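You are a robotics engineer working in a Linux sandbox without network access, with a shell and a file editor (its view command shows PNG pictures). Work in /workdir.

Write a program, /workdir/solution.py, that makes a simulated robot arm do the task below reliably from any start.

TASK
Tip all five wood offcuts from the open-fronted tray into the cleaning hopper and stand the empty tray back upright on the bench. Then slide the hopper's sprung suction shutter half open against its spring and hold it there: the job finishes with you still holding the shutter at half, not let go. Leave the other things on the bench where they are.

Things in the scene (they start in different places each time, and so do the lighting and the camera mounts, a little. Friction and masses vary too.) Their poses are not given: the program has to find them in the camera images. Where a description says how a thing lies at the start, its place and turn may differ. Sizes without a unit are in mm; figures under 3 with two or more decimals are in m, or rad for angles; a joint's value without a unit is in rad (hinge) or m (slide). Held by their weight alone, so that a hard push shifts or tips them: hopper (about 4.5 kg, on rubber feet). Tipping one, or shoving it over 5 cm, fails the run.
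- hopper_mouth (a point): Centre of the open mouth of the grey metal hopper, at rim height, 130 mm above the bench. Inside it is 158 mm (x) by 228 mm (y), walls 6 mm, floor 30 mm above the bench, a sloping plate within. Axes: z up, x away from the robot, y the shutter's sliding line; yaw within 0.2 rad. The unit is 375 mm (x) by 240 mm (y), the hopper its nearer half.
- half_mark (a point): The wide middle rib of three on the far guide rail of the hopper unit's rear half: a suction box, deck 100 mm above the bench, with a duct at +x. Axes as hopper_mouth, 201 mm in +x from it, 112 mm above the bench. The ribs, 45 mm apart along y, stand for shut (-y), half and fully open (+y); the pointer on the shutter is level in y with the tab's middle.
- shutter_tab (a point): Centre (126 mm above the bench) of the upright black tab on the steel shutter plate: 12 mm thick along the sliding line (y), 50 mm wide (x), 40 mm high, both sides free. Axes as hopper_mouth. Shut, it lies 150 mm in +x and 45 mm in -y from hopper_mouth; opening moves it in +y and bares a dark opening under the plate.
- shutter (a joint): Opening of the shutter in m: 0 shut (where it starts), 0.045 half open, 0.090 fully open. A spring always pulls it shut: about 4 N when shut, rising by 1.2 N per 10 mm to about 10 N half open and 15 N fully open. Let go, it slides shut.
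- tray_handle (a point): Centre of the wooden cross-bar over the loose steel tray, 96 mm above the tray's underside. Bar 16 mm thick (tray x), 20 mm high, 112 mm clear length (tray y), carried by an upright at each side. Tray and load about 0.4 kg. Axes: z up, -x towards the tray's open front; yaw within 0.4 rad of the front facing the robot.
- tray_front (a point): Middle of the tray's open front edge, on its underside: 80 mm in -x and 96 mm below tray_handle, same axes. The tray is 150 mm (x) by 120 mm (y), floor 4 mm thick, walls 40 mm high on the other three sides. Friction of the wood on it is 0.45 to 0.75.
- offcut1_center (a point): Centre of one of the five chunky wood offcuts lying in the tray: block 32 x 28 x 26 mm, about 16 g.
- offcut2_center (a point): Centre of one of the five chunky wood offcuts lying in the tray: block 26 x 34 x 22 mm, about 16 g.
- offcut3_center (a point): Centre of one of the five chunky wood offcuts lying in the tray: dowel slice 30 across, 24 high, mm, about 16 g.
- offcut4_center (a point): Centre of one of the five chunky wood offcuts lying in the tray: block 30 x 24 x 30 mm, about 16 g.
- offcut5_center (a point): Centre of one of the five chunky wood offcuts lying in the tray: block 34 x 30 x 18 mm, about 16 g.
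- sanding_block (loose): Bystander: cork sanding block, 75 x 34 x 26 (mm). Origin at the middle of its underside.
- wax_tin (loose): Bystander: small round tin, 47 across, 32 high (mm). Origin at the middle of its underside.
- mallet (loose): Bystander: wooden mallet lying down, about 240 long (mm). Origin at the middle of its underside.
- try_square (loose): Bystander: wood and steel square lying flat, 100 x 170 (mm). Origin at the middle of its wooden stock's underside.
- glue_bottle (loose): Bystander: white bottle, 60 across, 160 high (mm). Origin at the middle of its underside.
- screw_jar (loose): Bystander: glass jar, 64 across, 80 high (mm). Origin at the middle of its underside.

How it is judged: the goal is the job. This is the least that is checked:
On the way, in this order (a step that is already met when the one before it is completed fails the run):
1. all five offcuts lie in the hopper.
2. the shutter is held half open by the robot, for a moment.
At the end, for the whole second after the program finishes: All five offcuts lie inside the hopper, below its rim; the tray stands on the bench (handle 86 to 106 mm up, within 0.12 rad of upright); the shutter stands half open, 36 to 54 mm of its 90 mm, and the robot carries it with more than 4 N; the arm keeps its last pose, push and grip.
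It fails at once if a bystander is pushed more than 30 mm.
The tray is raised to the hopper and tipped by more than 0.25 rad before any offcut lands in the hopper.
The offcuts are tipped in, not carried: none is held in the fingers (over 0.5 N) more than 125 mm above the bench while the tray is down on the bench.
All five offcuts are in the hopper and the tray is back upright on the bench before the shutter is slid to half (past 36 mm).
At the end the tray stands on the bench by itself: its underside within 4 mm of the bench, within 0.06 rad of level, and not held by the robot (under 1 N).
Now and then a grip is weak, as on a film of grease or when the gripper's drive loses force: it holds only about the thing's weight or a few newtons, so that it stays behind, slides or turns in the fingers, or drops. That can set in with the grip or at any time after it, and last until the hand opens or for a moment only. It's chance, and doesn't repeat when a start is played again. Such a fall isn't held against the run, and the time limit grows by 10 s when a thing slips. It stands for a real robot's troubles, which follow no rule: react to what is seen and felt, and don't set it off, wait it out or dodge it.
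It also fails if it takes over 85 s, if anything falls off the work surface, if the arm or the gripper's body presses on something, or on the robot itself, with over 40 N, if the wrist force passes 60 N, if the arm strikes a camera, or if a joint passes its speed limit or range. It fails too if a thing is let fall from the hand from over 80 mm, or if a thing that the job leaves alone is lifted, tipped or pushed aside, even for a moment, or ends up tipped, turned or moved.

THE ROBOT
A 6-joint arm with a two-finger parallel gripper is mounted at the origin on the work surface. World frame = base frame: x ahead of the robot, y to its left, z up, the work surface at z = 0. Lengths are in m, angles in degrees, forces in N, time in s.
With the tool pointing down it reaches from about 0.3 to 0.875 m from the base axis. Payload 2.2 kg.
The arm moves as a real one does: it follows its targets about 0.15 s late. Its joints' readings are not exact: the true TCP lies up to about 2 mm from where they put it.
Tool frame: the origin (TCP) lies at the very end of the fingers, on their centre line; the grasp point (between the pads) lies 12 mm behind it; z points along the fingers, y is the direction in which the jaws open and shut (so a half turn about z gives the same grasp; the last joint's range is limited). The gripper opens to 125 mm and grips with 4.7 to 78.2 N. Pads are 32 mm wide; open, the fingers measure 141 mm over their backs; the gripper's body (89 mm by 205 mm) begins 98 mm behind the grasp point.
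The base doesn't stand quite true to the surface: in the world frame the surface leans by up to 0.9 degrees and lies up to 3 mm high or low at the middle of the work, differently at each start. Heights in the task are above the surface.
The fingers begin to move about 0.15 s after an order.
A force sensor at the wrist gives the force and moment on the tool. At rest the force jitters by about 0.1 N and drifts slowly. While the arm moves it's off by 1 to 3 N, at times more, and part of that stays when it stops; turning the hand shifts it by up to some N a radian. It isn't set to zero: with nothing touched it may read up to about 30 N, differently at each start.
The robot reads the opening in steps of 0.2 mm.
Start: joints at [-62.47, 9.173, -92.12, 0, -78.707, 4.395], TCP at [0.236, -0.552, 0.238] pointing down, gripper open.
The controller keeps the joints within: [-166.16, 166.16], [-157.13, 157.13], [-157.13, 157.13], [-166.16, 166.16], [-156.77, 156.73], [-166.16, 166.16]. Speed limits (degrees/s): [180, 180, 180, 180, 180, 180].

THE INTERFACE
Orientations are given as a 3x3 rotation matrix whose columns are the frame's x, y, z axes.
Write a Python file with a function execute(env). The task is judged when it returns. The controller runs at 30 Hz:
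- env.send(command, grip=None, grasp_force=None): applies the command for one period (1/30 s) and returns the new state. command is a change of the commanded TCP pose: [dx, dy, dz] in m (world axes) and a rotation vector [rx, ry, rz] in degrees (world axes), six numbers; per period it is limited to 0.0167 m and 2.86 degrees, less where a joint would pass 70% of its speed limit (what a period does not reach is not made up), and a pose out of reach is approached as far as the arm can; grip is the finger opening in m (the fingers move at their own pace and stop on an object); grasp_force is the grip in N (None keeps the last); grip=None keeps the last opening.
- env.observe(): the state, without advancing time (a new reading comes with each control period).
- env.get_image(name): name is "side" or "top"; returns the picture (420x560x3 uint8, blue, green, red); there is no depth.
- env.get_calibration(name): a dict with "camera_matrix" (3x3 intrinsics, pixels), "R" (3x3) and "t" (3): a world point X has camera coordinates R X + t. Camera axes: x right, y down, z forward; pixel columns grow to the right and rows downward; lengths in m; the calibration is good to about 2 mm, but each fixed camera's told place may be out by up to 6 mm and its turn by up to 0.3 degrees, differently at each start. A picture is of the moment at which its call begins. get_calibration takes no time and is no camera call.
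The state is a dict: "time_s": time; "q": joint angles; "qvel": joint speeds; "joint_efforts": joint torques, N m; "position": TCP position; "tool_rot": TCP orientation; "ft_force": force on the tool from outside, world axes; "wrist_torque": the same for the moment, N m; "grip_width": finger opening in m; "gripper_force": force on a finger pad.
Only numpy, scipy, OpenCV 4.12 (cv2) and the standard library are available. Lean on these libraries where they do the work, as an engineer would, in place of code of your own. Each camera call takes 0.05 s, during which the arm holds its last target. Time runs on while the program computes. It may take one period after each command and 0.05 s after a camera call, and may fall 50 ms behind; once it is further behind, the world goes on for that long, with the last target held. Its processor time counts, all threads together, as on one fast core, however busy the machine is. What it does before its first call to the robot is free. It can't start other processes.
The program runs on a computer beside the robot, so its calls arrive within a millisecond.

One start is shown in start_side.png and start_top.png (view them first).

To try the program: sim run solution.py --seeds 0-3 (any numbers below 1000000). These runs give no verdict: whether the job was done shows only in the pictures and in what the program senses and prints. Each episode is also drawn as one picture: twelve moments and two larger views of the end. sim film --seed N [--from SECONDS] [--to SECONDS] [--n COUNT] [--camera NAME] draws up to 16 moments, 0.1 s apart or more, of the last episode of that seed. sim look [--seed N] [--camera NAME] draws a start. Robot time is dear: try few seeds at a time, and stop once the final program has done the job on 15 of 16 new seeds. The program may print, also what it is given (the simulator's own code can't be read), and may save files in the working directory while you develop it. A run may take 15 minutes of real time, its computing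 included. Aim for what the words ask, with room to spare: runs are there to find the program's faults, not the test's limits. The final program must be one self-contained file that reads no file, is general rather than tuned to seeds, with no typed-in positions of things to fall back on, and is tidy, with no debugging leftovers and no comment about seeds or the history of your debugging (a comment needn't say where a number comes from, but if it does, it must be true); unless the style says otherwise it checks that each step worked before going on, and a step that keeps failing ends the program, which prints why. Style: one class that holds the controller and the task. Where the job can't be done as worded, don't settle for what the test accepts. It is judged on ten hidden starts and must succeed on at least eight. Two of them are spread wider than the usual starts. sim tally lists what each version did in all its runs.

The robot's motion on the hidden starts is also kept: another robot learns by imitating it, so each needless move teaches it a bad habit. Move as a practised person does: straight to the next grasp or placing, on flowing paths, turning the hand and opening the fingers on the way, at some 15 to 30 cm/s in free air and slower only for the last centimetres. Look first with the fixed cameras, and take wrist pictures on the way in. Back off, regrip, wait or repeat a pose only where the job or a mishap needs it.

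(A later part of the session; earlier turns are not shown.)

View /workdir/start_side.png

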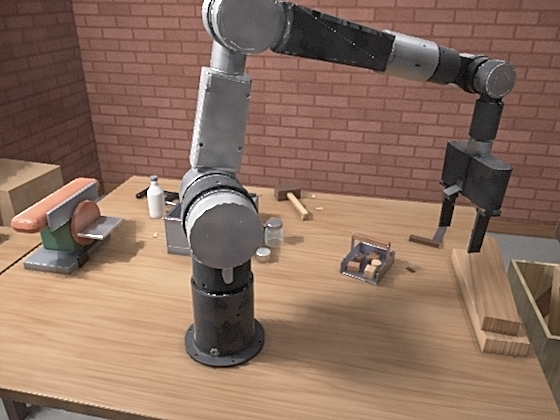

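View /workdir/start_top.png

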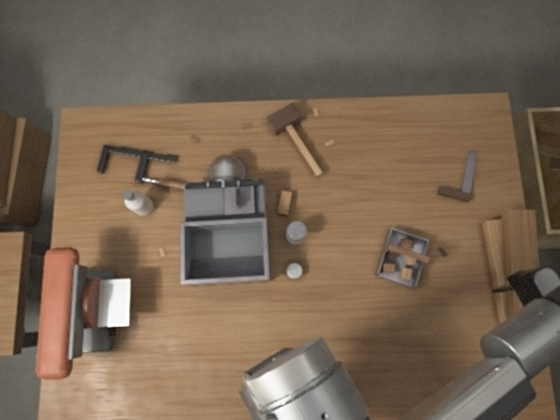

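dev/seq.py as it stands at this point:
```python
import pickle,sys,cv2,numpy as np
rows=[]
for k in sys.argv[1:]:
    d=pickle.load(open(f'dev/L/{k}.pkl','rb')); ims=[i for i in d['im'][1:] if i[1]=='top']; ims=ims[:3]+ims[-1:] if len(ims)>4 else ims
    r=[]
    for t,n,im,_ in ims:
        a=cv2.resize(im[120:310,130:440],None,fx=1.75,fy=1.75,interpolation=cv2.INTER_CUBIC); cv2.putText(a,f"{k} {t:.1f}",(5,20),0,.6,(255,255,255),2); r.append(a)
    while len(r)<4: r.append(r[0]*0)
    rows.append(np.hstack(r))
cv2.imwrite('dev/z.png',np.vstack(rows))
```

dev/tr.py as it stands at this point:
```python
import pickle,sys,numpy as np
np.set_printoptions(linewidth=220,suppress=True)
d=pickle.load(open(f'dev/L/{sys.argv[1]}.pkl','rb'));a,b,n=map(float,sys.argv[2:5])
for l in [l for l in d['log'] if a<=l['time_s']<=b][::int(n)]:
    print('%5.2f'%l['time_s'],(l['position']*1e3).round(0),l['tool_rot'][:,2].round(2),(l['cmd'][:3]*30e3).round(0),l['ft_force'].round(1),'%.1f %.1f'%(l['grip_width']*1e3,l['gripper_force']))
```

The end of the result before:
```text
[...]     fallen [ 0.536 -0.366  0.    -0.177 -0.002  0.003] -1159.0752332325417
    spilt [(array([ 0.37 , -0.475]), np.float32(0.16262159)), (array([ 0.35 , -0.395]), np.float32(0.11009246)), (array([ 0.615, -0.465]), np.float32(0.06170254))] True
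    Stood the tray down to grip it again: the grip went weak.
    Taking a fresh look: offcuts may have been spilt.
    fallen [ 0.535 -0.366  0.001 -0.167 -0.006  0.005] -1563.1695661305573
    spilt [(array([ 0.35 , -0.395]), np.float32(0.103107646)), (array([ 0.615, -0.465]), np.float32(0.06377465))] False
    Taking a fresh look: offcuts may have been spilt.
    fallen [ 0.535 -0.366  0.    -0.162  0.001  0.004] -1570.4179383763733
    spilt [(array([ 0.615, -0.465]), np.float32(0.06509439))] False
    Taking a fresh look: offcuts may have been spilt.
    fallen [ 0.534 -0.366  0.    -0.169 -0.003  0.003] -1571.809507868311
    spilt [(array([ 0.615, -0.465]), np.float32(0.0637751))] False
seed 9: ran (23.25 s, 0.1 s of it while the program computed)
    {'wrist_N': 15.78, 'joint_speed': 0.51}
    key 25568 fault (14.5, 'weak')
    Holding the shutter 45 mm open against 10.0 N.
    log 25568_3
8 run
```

```bash
cd /workdir; python3 dev/seq.py 88806_2 57392_3 91110_3; python3 dev/tr.py 88806_2 14 17.5 2; echo; python3 dev/tr.py 57392_3 14.2 17 2; echo; python3 dev/tr.py 91110_3 4.3 5.8 1; python3 - <<'E'
import pickle,numpy as np
d=pickle.load(open('dev/L/88806_2.pkl','rb'))
F=np.array([l['ft_force'] for l in d['log']])
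for i in range(18,len(F)):
    st=F[i-1:i+1].mean(0)-np.median(F[i-17:i-5],0)
    if np.linalg.norm(st)>9: l=d['log'][i];print(round(l['time_s'],2),l['position'].round(3),st.round(1),l['grip_width'])
E
```

View /workdir/dev/z.png

```bash
cd /workdir; sim film --seed 8 --from 8 --to 50 --n 16 --camera top
```

```text
14.02 [428. -55. 239.] [ 0. -0. -1.] [ 24.  61. -19.] [-6.5 -0.5 -1.5] 60.1 0.0
14.08 [432. -46. 238.] [ 0. -0. -1.] [  8.  20. -36.] [-4.1  1.2 -3.4] 60.1 0.0
14.15 [434. -41. 237.] [ 0. -0. -1.] [  0.   1. -53.] [-4.7 -0.1 -2.3] 60.1 0.0
14.22 [435. -39. 234.] [ 0. -0. -1.] [  0.   0. -67.] [-5.9 -1.5 -3.1] 60.1 0.0
14.28 [437. -38. 232.] [ 0. -0. -1.] [  0.   0. -74.] [-5.4 -2.2 -2.6] 60.1 0.0
14.35 [437. -38. 228.] [ 0. -0. -1.] [  0.   0. -75.] [-5.9 -1.9 -2.4] 60.1 0.0
14.42 [437. -38. 223.] [ 0. -0. -1.] [  0.   0. -75.] [-5.1 -2.4 -2.5] 60.1 0.0
14.48 [436. -38. 217.] [-0. -0. -1.] [  0.   0. -75.] [-5.6 -2.8 -1.6] 60.1 0.0
14.55 [436. -38. 212.] [-0. -0. -1.] [  0.   0. -75.] [-5.7 -2.1 -2.4] 60.1 0.0
14.62 [436. -38. 207.] [-0. -0. -1.] [  0.   0. -75.] [-5.6 -1.9 -2. ] 60.1 0.0
14.68 [436. -37. 202.] [-0. -0. -1.] [  0.   0. -75.] [-6.  -1.7 -3.3] 60.1 0.0
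14.75 [436. -37. 197.] [-0. -0. -1.] [  0.   0. -75.] [-5.4 -2.2 -3.1] 60.1 0.0
14.82 [436. -37. 192.] [-0. -0. -1.] [  0.   0. -75.] [-5.8 -2.7 -3.2] 60.1 0.0
14.88 [436. -37. 187.] [-0. -0. -1.] [  0.   0. -75.] [-5.  -1.7 -3.8] 60.1 0.0
14.95 [436. -37. 182.] [-0. -0. -1.] [  0.   0. -75.] [-6.  -1.9 -2.7] 60.1 0.0
15.02 [436. -37. 177.] [-0. -0. -1.] [  0.   0. -75.] [-5.5 -2.2 -3.3] 60.1 0.0
15.08 [436. -37. 172.] [-0. -0. -1.] [  0.   0. -75.] [-6.  -2.  -3.5] 60.1 0.0
15.15 [436. -37. 167.] [-0. -0. -1.] [  0.   0. -75.] [-5.4 -1.8 -3.8] 60.1 0.0
15.22 [436. -37. 162.] [-0. -0. -1.] [  0.   0. -75.] [-5.5 -2.2 -3.2] 60.1 0.0
15.28 [436. -37. 157.] [-0. -0. -1.] [  0.   0. -75.] [-5.5 -2.7 -2.4] 60.1 0.0
15.35 [436. -37. 152.] [-0. -0. -1.] [  0.   0. -75.] [-5.1 -3.1 -3.2] 60.1 0.0
15.42 [436. -37. 147.] [-0. -0. -1.] [  0.   0. -75.] [-5.3 -2.3 -2.2] 60.1 0.0
15.48 [436. -37. 142.] [-0. -0. -1.] [  0.   0. -75.] [-6.3 -2.1 -2.7] 60.1 0.0
15.55 [436. -37. 137.] [-0. -0. -1.] [  0.   0. -75.] [-5.7 -2.5 -3.1] 60.1 0.0
15.62 [436. -37. 132.] [-0. -0. -1.] [  0.   0. -75.] [-6.  -2.1 -2.9] 60.1 0.0
15.68 [436. -37. 127.] [-0. -0. -1.] [  0.   0. -75.] [-5.8 -2.3 -2.6] 60.1 0.0
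15.75 [436. -37. 122.] [-0. -0. -1.] [  0.   0. -75.] [-6.5 -2.4 -3. ] 60.1 0.0
15.82 [437. -37. 117.] [-0. -0. -1.] [  0.   0. -75.] [-6.3 -1.6 -3.1] 60.1 0.0
15.88 [437. -37. 112.] [-0. -0. -1.] [  0.   0. -75.] [-5.3 -2.8 -2.3] 60.1 0.0
15.95 [437. -37. 107.] [-0. -0. -1.] [  0.   0. -75.] [-5.5 -2.4 -3.8] 60.1 0.0
16.02 [437. -37. 102.] [-0. -0. -1.] [  0.   0. -73.] [-6.3 -2.9 -3.5] 60.1 0.0
16.08 [436. -37.  97.] [-0. -0. -1.] [  0.   0. -64.] [-6.4 -2.5 -3.1] 60.1 0.0
16.15 [436. -37.  92.] [-0. -0. -1.] [  0.   0. -49.] [-5.8 -2.2 -2.8] 60.1 0.0
16.22 [436. -37.  88.] [-0. -0. -1.] [  0.   0. -32.] [-5.8 -2.  -3.5] 60.1 0.0
16.28 [436. -37.  84.] [-0. -0. -1.] [  0.   0. -16.] [-5.9 -2.  -3.4] 60.1 0.0
16.35 [436. -37.  82.] [-0. -0. -1.] [ 0.  0. -5.] [-6.  -2.2 -3.6] 60.1 0.0
16.42 [436. -37.  80.] [-0. -0. -1.] [ 0.  0. -0.] [-5.8 -1.9 -3. ] 60.1 0.0
16.48 [436. -37.  80.] [-0. -0. -1.] [0. 0. 0.] [-5.9 -2.  -2.6] 60.1 0.0
16.55 [437. -37.  80.] [-0. -0. -1.] [0. 0. 0.] [-5.6 -2.3 -2.7] 60.1 0.0
16.62 [437. -37.  80.] [-0. -0. -1.] [0. 0. 0.] [-5.5 -2.1 -3. ] 58.9 0.0
16.68 [437. -37.  80.] [-0. -0. -1.] [0. 0. 0.] [-5.4 -2.  -2.6] 46.9 0.0
16.75 [437. -37.  80.] [-0. -0. -1.] [0. 0. 0.] [-5.6 -2.1 -2.7] 30.1 0.0
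16.82 [437. -37.  80.] [-0. -0. -1.] [0. 0. 0.] [-5.9 -2.1 -4.3] 15.8 50.1
16.88 [437. -37.  79.] [-0. -0. -1.] [0. 0. 8.] [-5.7 -1.9 -2.8] 15.8 50.0
16.95 [437. -37.  79.] [-0. -0. -1.] [ 0.  0. 43.] [-5.6 -2.  -2.8] 15.8 50.0
17.02 [437. -37.  79.] [-0. -0. -1.] [ 0.  0. 96.] [-4.2 -2.1 -5.5] 15.8 37.5
17.08 [434. -37.  81.] [-0. -0. -1.] [  0.   0. 158.] [-5.4 -2.  -5.7] 16.0 12.4
17.15 [434. -37.  86.] [-0.01 -0.   -1.  ] [0. 0. 0.] [-8.8 -1.8 -2.5] 16.0 11.5
17.22 [437. -37.  87.] [ 0. -0. -1.] [0. 0. 0.] [-3.6 -2.2  0.9] 16.0 11.5
17.28 [435. -37.  83.] [-0.  0. -1.] [0. 0. 8.] [-6.9 -1.3 -2.7] 16.0 11.5
17.35 [435. -37.  82.] [-0.  0. -1.] [ 0.  0. 43.] [-5.4 -1.1 -1.8] 16.0 11.5
17.42 [435. -37.  82.] [-0.  0. -1.] [ 0.  0. 96.] [-5.1 -1.6 -3.7] 16.0 11.5
17.48 [433. -37.  83.] [-0.01 -0.   -1.  ] [  0.   0. 158.] [-4.1 -1.9 -5.5] 16.0 11.5

14.21 [ 385. -246.  142.] [-0.01  0.63 -0.78] [-0.  1. -1.] [ -0.3 -13.8  -0.4] 60.1 0.9
14.28 [ 385. -245.  142.] [-0.01  0.63 -0.78] [0. 0. 0.] [ -0.  -14.3  -0.4] 60.1 0.9
14.34 [ 385. -245.  141.] [-0.01  0.63 -0.78] [0. 0. 0.] [ -0.2 -14.3  -0.2] 60.1 1.0
14.41 [ 385. -245.  141.] [-0.01  0.63 -0.78] [0. 0. 0.] [ -0.1 -14.5   0.4] 60.1 1.1
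14.47 [ 386. -244.  142.] [-0.01  0.63 -0.77] [0. 0. 0.] [  2.7 -11.9   7. ] 54.0 4.1
14.54 [ 388. -242.  145.] [-0.    0.64 -0.77] [0. 0. 0.] [  7.1 -10.   21.8] 39.0 9.0
14.61 [ 390. -239.  150.] [-0.    0.64 -0.76] [0. 0. 0.] [10.8 -7.8 39.1] 21.5 15.1
14.68 [ 391. -240.  152.] [-0.    0.64 -0.77] [167. 195. 338.] [  8.3 -11.7  33.9] 15.6 50.1
14.74 [ 391. -239.  152.] [-0.    0.65 -0.76] [0. 0. 0.] [  4.4 -12.6  19.3] 15.6 50.1
14.81 [ 391. -239.  152.] [-0.    0.66 -0.76] [0. 0. 0.] [  2.2 -16.2  14.1] 15.8 50.1
14.88 [ 391. -239.  153.] [-0.    0.66 -0.75] [0. 0. 0.] [  1.  -16.8  10.8] 15.8 50.1
14.94 [ 391. -239.  153.] [-0.    0.66 -0.75] [0. 0. 0.] [  0.3 -17.3   8.9] 15.8 50.1
15.01 [ 391. -239.  153.] [-0.    0.66 -0.75] [0. 0. 0.] [  0.3 -17.5   8.3] 15.8 50.1
15.07 [ 391. -239.  153.] [-0.    0.66 -0.75] [0. 0. 0.] [  0.2 -17.8   7.8] 15.8 50.1
15.14 [ 391. -239.  153.] [-0.    0.66 -0.75] [0. 0. 0.] [  0.2 -17.9   7.4] 15.8 50.1
15.21 [ 391. -239.  153.] [-0.    0.66 -0.75] [0. 0. 0.] [  0.1 -17.9   7.3] 15.8 50.1
15.28 [ 391. -239.  153.] [-0.    0.66 -0.75] [0. 0. 0.] [  0.2 -18.1   7.3] 15.8 50.1
15.34 [ 391. -239.  153.] [-0.    0.66 -0.75] [0. 0. 8.] [  0.3 -17.9   7.2] 15.8 50.1
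15.41 [ 391. -239.  153.] [-0.    0.66 -0.75] [ 0.  0. 43.] [  0.1 -18.1   6.9] 15.8 50.1
15.47 [ 391. -239.  153.] [-0.    0.66 -0.75] [ 0.  0. 96.] [ -0.1 -18.1   5.1] 15.8 50.1
15.54 [ 391. -239.  154.] [-0.01  0.66 -0.75] [  0.   0. 158.] [ -1.1 -17.2  -3.4] 15.8 50.0
15.61 [ 390. -237.  158.] [-0.01  0.67 -0.74] [  0.   0. 215.] [ -1.  -14.   -9.1] 15.6 50.0
15.68 [ 389. -237.  168.] [-0.01  0.67 -0.74] [0. 0. 1.] [ -2.3 -14.4  -5. ] 15.6 50.0
15.74 [ 391. -239.  173.] [-0.01  0.68 -0.74] [ 0.  0. 22.] [ -3.5 -15.1   0.7] 15.6 50.0
15.81 [ 390. -239.  167.] [-0.01  0.68 -0.73] [ 0.  0. 68.] [  0.2 -17.1  -9. ] 15.6 50.0
15.88 [ 389. -237.  166.] [-0.01  0.69 -0.73] [  7. -22.  -6.] [ -0.3 -14.6  -8.7] 15.6 50.0

 4.30 [619. 231.  99.] [-0. -0. -1.] [  0.   0. -73.] [-1.7 -7.5 -4.2] 60.1 0.0
 4.33 [619. 231.  95.] [-0. -0. -1.] [  0.   0. -55.] [-2.9 -8.  -3.4] 60.1 0.0
 4.37 [619. 231.  92.] [-0. -0. -1.] [  0.   0. -38.] [-1.9 -8.  -2.8] 60.1 0.0
 4.40 [618. 231.  88.] [-0. -0. -1.] [  0.   0. -24.] [-2.9 -7.3 -3.4] 60.1 0.0
 4.43 [619. 231.  86.] [-0. -0. -1.] [  0.   0. -12.] [-2.7 -7.9 -4. ] 60.1 0.0
 4.47 [619. 231.  84.] [-0. -0. -1.] [ 0.  0. -4.] [-2.6 -7.5 -4.4] 60.1 0.0
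 4.50 [619. 231.  83.] [-0. -0. -1.] [ 0.  0. -1.] [-2.6 -7.3 -3.6] 60.1 0.0
 4.53 [619. 231.  82.] [-0. -0. -1.] [0. 0. 0.] [-2.4 -7.5 -4. ] 60.1 0.0
 4.57 [619. 231.  82.] [-0. -0. -1.] [0. 0. 0.] [-2.5 -7.5 -3.8] 60.1 0.0
 4.60 [620. 231.  82.] [ 0. -0. -1.] [0. 0. 0.] [-2.2 -7.8 -3.5] 60.1 0.0
 4.63 [620. 231.  82.] [ 0.  0. -1.] [0. 0. 0.] [-2.1 -7.5 -3.5] 60.1 0.0
 4.67 [620. 232.  82.] [ 0.  0. -1.] [0. 0. 0.] [-2.5 -7.8 -3.6] 60.1 0.0
 4.70 [620. 232.  82.] [ 0.  0. -1.] [0. 0. 0.] [-2.7 -7.7 -3.5] 58.9 0.0
 4.73 [620. 232.  82.] [ 0.  0. -1.] [0. 0. 0.] [-2.6 -7.6 -3.3] 54.0 0.0
 4.77 [620. 232.  82.] [ 0.  0. -1.] [0. 0. 0.] [-2.6 -7.4 -3.5] 46.9 0.0
 4.80 [620. 232.  81.] [ 0.  0. -1.] [0. 0. 0.] [-2.6 -7.4 -3.3] 38.8 0.0
 4.83 [620. 232.  81.] [ 0.  0. -1.] [0. 0. 0.] [-2.7 -7.5 -3.4] 30.1 0.0
 4.87 [620. 232.  81.] [ 0.  0. -1.] [0. 0. 0.] [-0.4 -8.1 -4.1] 24.0 0.5
 4.90 [620. 231.  81.] [ 0.  0. -1.] [0. 0. 0.] [-2.1 -7.8 -2.7] 20.9 0.4
 4.93 [620. 231.  81.] [ 0. -0. -1.] [0. 0. 0.] [-1.5 -8.8 -2.9] 19.5 0.6
 4.97 [620. 232.  81.] [ 0.  0. -1.] [0. 0. 0.] [-2.2 -8.2 -2.5] 18.7 0.5
 5.00 [620. 232.  81.] [ 0. -0. -1.] [0. 0. 0.] [-1.4 -8.7 -2.7] 18.3 50.0
 5.03 [620. 232.  81.] [ 0.  0. -1.] [ 0. -0.  1.] [-1.5 -8.1 -2.5] 18.1 50.0
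 5.07 [620. 231.  81.] [ 0.  0. -1.] [0. 0. 8.] [-1.4 -8.4 -2.1] 18.1 50.0
 5.10 [620. 232.  81.] [ 0. -0. -1.] [ 0.  0. 22.] [-1.4 -8.1 -2.5] 18.1 50.0
 5.13 [620. 232.  81.] [ 0.  0. -1.] [ 0.  0. 43.] [-1.2 -8.1 -2.3] 18.1 50.0
 5.17 [620. 232.  81.] [ 0.  0. -1.] [ 0.  0. 68.] [-1.5 -8.1 -2.2] 18.1 50.0
 5.20 [620. 232.  81.] [ 0.  0. -1.] [ 0.  0. 96.] [-0.7 -7.9 -2.9] 17.9 50.0
 5.23 [620. 231.  81.] [ 0. -0. -1.] [  0.   0. 127.] [-0.1 -6.1 -4.9] 17.9 50.0
 5.27 [618. 231.  82.] [-0. -0. -1.] [  0.   0. 158.] [-0.9 -7.3 -6.3] 17.9 50.0
 5.30 [616. 230.  83.] [-0.01 -0.   -1.  ] [  0.   0. 188.] [-3.1 -8.4 -5.8] 17.9 50.0
 5.33 [615. 230.  86.] [-0.01 -0.   -1.  ] [  0.   0. 215.] [-3.7 -8.5 -6.7] 17.9 50.0
 5.37 [615. 230.  90.] [-0.01 -0.   -1.  ] [  0.   0. 238.] [-3.1 -8.6 -6.4] 17.9 50.0
 5.40 [615. 230.  96.] [-0.01 -0.   -1.  ] [  0.   0. 255.] [-3.7 -8.7 -6.5] 17.9 50.0
 5.43 [616. 230. 103.] [-0.01 -0.   -1.  ] [  0.   0. 266.] [-2.4 -7.7 -6.2] 17.9 50.0
 5.47 [617. 231. 111.] [-0. -0. -1.] [  0.   0. 270.] [-2.7 -7.4 -4.2] 17.9 50.0
 5.50 [618. 231. 119.] [-0. -0. -1.] [  0.   0. 270.] [-2.6 -8.2 -3.6] 17.9 0.0
 5.53 [619. 231. 127.] [-0. -0. -1.] [  -42.    -4. -1060.] [-2.1 -7.9 -2.8] 17.9 0.0
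 5.57 [619. 232. 136.] [ 0.  0. -1.] [0. 0. 0.] [-1.9 -7.8  0.1] 17.9 0.0
 5.60 [622. 233. 142.] [ 0.01  0.   -1.  ] [0. 0. 0.] [-2.1 -6.8  1.3] 17.9 0.0
 5.63 [624. 234. 145.] [ 0.01  0.   -1.  ] [0. 0. 0.] [ 0.3 -5.8  2.3] 16.9 0.0
 5.67 [623. 234. 144.] [ 0.01  0.   -1.  ] [ 0.  0. -1.] [-0.7 -7.  -0.7] 12.0 0.0
 5.70 [620. 233. 141.] [ 0.  0. -1.] [  1.   0. -10.] [-3.6 -7.9 -5.2] 6.1 0.0
 5.73 [618. 232. 138.] [-0. -0. -1.] [ 69.  45. 669.] [-4.4 -7.3 -5.7] 3.0 0.0
 5.77 [617. 231. 138.] [-0.01 -0.   -1.  ] [0. 0. 0.] [-2.4 -7.4 -6.6] 1.6 0.0
 5.80 [616. 231. 139.] [-0.01 -0.   -1.  ] [0. 0. 0.] [-2.7 -7.8 -6.3] 0.8 0.0
36.32 [ 0.516 -0.298  0.08 ] [ 1.2  1.3 10.8] 0.01576
36.35 [ 0.516 -0.298  0.08 ] [-0.8  2.4 17.6] 0.01576
36.38 [ 0.516 -0.298  0.08 ] [-3.2  3.1 18. ] 0.01576
36.47 [ 0.516 -0.298  0.08 ] [-2.7  3.8 17. ] 0.01576
36.5 [ 0.516 -0.298  0.08 ] [-1.5  3.3 13.2] 0.01576
63.82 [ 0.471 -0.274  0.033] [-0.4  2.2 14.4] 0.030140999999999998
63.85 [ 0.471 -0.274  0.033] [-1.6  3.6 17.7] 0.030140999999999998
63.88 [ 0.471 -0.274  0.033] [-2.1  3.8 19.5] 0.030140999999999998
63.92 [ 0.471 -0.274  0.033] [-2.3  4.3 20.4] 0.030140999999999998
63.95 [ 0.471 -0.274  0.033] [-2.   4.4 19.9] 0.030140999999999998
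63.98 [ 0.471 -0.274  0.033] [-1.7  4.4 18.6] 0.030140999999999998
64.02 [ 0.471 -0.274  0.034] [-1.4  4.3 16.4] 0.030140999999999998
64.05 [ 0.471 -0.274  0.034] [-0.9  3.8 14.2] 0.031125999999999997
64.08 [ 0.472 -0.274  0.034] [-0.   2.7 12. ] 0.035657
64.32 [ 0.471 -0.275  0.034] [  2.6  -2.8 -11.3] 0.042158
64.35 [ 0.47  -0.274  0.034] [  3.1  -3.5 -15.5] 0.042158
64.38 [ 0.468 -0.274  0.035] [  2.4  -3.6 -17.9] 0.042158
64.42 [ 0.468 -0.273  0.036] [  0.2  -2.7 -16.5] 0.042158
64.45 [ 0.47  -0.274  0.038] [  0.3  -2.6 -13.2] 0.042158
64.48 [ 0.471 -0.275  0.038] [  2.6  -3.7 -10.7] 0.042158
64.52 [ 0.47  -0.275  0.037] [  2.2  -3.9 -10.9] 0.042158
64.55 [ 0.468 -0.274  0.036] [ -0.6  -2.7 -12. ] 0.043143
64.58 [ 0.468 -0.274  0.036] [ -1.6  -1.8 -12.5] 0.048068
64.62 [ 0.468 -0.275  0.036] [ -0.6  -2.2 -11.6] 0.053978
```

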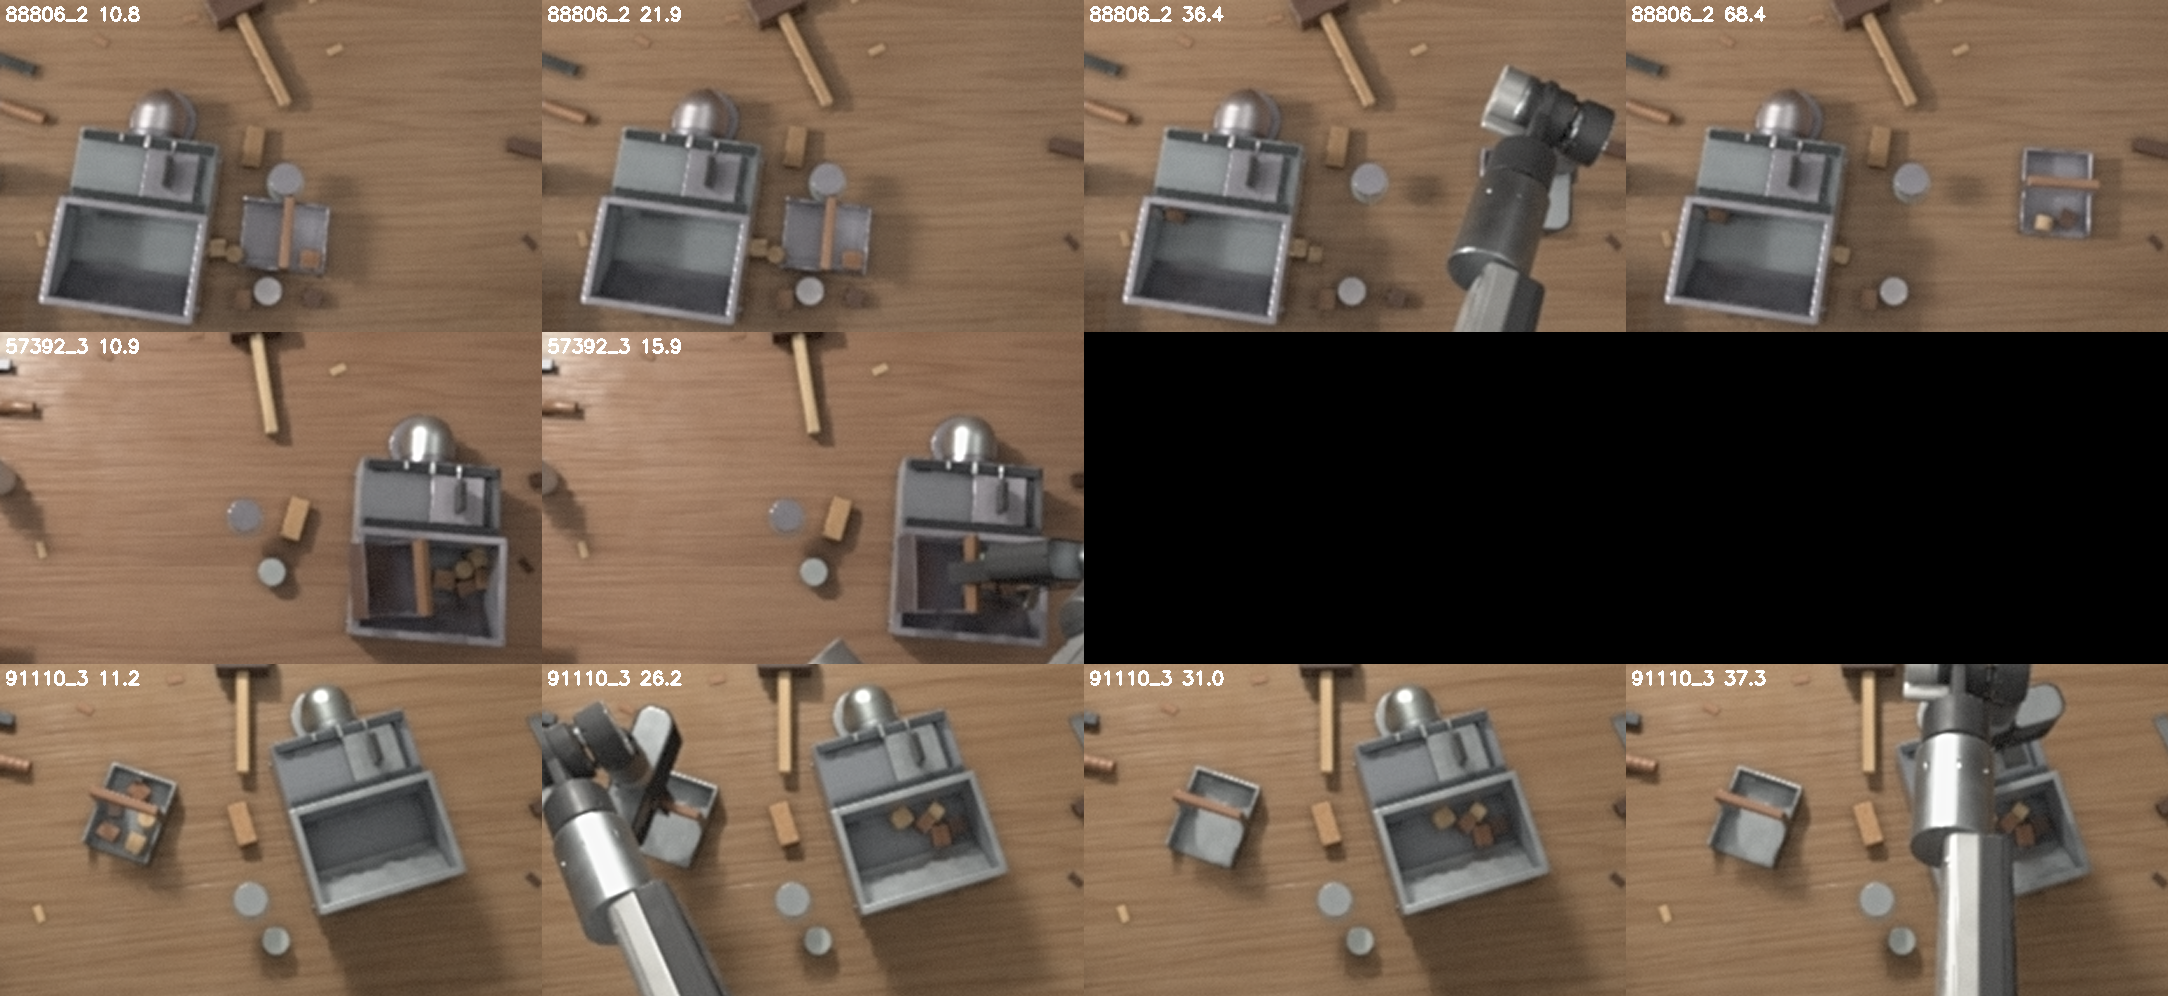

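```text
picture: /workdir/pics/part_1_8.png
```

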